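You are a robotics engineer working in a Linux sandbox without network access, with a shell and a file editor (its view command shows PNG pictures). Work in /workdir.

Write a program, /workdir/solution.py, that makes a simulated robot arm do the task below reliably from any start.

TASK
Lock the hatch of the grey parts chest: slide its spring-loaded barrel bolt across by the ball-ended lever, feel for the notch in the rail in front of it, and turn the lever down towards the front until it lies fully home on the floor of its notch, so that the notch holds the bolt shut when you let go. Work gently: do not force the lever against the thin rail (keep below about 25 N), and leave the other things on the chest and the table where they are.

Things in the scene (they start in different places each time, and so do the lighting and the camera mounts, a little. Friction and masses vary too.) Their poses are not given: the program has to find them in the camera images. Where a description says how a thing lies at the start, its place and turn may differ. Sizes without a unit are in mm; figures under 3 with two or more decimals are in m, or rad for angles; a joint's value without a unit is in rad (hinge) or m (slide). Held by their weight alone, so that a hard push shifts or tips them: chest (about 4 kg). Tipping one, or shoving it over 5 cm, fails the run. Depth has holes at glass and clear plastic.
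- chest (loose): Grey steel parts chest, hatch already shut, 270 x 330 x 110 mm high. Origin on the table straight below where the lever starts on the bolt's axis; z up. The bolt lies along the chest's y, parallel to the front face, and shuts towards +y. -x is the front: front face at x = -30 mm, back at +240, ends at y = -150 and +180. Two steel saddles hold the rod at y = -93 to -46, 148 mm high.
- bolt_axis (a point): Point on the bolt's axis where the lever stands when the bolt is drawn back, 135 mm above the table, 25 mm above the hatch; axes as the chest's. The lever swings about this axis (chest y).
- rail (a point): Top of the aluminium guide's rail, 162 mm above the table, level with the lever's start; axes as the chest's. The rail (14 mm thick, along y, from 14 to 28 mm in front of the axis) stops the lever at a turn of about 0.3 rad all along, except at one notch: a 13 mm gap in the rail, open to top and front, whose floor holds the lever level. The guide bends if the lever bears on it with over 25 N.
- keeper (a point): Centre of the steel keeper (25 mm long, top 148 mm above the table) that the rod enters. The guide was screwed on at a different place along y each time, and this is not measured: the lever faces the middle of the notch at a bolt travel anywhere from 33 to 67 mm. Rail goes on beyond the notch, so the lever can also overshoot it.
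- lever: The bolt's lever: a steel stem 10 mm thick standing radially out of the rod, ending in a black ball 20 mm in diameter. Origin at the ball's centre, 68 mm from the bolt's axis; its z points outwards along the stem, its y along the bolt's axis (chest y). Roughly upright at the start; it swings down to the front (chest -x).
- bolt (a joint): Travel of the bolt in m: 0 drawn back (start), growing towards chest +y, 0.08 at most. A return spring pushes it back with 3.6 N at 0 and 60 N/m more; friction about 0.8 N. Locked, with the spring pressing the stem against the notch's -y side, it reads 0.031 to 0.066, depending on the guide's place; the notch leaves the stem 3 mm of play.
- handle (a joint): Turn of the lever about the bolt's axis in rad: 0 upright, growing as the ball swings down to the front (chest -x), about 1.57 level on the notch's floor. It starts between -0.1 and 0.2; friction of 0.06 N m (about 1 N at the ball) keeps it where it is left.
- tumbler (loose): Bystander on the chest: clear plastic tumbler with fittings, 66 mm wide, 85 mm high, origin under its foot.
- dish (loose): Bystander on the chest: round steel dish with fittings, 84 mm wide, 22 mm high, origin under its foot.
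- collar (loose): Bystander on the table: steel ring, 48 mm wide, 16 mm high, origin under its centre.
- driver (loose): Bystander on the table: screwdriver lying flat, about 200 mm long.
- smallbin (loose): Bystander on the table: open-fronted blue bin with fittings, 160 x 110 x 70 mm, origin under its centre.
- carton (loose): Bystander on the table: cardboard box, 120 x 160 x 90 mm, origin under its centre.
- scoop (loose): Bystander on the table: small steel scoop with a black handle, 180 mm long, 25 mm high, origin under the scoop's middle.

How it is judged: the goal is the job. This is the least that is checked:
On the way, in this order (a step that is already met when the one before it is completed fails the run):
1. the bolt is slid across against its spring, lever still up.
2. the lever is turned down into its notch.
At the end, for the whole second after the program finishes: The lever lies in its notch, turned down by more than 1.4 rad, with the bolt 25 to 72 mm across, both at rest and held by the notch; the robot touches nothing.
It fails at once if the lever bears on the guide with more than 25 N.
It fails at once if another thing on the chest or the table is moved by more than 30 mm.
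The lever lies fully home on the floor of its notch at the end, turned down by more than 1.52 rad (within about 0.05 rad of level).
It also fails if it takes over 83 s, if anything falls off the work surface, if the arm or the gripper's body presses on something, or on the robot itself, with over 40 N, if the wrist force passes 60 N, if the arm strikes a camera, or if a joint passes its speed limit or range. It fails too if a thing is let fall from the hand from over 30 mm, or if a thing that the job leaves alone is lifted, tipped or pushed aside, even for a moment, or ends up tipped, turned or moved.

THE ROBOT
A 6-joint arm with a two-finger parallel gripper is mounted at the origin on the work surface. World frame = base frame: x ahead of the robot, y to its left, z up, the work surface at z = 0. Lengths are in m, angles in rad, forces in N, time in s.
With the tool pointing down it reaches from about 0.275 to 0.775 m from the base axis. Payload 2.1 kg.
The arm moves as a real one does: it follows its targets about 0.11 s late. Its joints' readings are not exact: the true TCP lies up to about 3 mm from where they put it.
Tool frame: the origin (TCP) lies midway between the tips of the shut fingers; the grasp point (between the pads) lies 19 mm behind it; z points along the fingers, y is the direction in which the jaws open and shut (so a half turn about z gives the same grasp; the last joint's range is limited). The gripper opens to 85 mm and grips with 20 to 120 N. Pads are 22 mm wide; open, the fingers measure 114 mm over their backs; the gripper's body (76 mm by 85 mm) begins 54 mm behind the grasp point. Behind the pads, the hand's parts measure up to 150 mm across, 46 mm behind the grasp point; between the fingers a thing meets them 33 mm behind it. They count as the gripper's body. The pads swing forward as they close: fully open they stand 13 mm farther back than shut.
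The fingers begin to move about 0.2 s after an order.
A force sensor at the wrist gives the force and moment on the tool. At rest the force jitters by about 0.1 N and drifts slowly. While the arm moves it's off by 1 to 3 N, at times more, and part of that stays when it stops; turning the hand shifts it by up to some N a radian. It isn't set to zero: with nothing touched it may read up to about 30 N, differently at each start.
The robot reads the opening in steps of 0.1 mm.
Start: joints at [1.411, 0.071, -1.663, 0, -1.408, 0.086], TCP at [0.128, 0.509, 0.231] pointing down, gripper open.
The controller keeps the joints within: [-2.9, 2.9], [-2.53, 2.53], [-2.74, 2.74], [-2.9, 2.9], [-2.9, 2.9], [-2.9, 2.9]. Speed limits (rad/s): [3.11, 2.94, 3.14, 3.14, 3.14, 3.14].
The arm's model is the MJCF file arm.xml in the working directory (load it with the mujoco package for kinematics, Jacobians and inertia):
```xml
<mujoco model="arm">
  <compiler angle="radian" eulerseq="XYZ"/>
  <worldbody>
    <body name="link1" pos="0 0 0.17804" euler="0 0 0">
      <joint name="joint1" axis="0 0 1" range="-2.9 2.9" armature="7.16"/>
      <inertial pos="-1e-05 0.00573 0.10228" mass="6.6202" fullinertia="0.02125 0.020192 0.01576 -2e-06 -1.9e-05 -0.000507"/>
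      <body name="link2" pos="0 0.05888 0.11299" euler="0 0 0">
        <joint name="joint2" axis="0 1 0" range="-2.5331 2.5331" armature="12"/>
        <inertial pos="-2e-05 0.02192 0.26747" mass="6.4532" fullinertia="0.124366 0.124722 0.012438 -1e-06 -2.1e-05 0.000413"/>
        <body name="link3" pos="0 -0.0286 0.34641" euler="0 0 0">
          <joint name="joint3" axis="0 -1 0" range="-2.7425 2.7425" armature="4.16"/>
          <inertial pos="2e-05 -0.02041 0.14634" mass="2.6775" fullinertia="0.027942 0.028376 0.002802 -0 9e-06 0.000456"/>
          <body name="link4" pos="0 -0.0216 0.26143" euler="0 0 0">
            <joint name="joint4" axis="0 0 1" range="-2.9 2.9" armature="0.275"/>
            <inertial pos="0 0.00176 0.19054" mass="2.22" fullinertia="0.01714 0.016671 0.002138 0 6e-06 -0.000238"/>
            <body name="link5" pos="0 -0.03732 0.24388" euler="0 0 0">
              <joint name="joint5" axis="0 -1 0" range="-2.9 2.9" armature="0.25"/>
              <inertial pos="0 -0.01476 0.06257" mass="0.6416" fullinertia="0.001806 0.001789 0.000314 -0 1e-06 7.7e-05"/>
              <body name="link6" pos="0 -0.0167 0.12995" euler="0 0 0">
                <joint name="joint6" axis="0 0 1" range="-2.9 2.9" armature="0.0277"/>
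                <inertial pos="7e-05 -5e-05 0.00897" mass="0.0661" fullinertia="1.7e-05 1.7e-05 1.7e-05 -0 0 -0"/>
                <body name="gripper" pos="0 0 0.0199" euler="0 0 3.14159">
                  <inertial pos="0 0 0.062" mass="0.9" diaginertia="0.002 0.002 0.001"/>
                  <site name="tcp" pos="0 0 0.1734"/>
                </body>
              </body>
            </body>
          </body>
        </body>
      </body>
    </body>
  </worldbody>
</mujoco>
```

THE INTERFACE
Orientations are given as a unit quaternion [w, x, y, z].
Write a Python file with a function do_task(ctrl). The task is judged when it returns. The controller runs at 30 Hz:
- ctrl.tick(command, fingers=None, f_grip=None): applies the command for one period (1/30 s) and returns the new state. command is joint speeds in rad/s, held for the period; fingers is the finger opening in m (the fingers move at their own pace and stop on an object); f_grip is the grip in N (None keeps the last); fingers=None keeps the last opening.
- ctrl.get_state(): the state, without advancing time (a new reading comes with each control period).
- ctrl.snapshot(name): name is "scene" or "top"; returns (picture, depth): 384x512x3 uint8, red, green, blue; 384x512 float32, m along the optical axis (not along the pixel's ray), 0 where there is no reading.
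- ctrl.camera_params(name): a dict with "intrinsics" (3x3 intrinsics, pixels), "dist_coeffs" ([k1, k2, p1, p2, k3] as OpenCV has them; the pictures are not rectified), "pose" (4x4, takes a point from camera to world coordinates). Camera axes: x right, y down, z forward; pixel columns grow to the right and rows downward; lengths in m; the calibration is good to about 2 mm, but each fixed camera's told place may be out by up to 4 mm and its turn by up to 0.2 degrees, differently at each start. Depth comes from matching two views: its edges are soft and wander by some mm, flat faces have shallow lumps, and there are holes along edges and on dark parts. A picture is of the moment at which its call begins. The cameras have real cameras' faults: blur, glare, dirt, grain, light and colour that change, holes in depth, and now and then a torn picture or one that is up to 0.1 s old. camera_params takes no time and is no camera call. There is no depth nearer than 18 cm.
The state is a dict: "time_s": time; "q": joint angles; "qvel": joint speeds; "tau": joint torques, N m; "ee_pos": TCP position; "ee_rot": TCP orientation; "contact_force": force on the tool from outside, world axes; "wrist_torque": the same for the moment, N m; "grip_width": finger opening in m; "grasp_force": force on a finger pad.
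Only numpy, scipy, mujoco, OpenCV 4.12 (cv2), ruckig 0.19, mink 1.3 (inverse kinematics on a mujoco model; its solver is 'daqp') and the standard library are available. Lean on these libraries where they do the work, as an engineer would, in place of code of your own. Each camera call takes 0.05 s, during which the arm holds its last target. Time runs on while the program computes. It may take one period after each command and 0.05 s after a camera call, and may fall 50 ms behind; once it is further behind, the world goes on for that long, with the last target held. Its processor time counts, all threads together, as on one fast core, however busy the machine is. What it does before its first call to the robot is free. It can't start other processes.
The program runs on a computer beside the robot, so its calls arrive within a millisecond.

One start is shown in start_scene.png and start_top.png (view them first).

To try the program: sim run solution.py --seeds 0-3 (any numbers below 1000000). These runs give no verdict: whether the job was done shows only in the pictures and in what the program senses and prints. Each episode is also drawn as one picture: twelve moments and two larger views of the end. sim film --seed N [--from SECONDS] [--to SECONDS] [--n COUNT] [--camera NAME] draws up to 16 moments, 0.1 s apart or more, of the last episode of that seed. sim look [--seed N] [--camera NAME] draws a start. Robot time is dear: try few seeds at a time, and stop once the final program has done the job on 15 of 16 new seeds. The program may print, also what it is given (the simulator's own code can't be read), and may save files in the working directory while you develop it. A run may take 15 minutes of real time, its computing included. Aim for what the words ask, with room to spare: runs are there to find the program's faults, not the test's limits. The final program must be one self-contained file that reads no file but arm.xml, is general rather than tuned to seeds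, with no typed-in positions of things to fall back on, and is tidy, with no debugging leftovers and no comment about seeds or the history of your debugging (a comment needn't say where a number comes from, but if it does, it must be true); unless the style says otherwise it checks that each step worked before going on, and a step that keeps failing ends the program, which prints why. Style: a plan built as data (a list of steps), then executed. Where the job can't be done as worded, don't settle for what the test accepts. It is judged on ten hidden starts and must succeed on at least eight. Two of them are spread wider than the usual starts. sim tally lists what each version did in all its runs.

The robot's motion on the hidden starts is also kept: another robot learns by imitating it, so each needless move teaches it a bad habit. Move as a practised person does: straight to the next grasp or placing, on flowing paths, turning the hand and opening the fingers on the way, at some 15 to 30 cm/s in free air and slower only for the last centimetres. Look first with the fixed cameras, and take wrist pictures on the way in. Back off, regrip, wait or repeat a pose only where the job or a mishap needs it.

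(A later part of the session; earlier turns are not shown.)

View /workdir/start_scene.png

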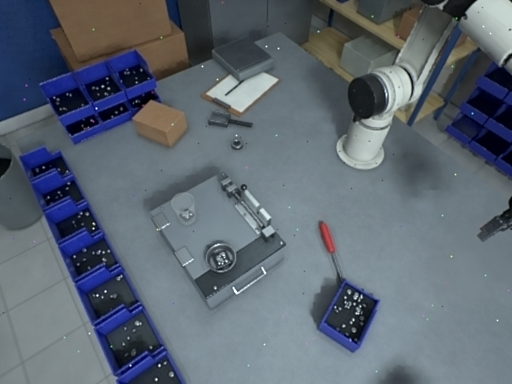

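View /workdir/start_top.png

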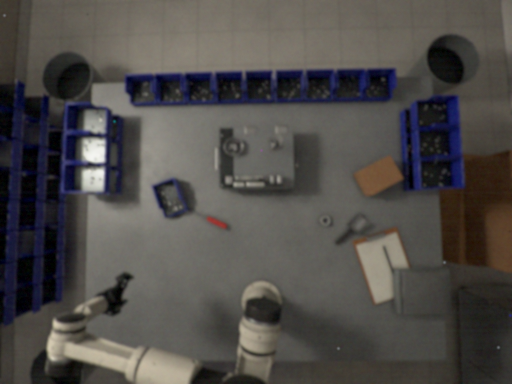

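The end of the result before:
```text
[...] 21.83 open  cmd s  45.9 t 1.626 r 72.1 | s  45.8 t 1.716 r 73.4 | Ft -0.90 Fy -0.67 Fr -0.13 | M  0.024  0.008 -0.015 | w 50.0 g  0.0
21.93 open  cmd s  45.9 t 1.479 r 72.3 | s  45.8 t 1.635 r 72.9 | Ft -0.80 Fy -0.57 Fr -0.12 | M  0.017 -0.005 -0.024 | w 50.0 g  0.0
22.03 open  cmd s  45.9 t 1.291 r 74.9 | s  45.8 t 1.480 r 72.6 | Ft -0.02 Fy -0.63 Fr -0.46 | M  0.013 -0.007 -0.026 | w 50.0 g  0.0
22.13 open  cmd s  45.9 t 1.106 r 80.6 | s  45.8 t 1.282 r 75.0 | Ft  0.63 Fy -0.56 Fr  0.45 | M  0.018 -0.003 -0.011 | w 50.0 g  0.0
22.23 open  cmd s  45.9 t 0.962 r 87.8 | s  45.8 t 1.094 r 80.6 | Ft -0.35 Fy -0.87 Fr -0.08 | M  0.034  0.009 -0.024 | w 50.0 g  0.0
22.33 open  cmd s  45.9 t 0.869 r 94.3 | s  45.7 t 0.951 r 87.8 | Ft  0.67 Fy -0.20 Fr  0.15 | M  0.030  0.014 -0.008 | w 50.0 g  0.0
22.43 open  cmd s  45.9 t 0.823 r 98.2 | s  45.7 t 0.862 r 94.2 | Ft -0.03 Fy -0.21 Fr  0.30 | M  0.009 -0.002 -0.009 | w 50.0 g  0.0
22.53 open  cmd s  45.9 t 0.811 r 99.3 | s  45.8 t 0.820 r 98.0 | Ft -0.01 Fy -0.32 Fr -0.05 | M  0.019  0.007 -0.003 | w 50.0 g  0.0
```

View /workdir/pics/film_5_2.png

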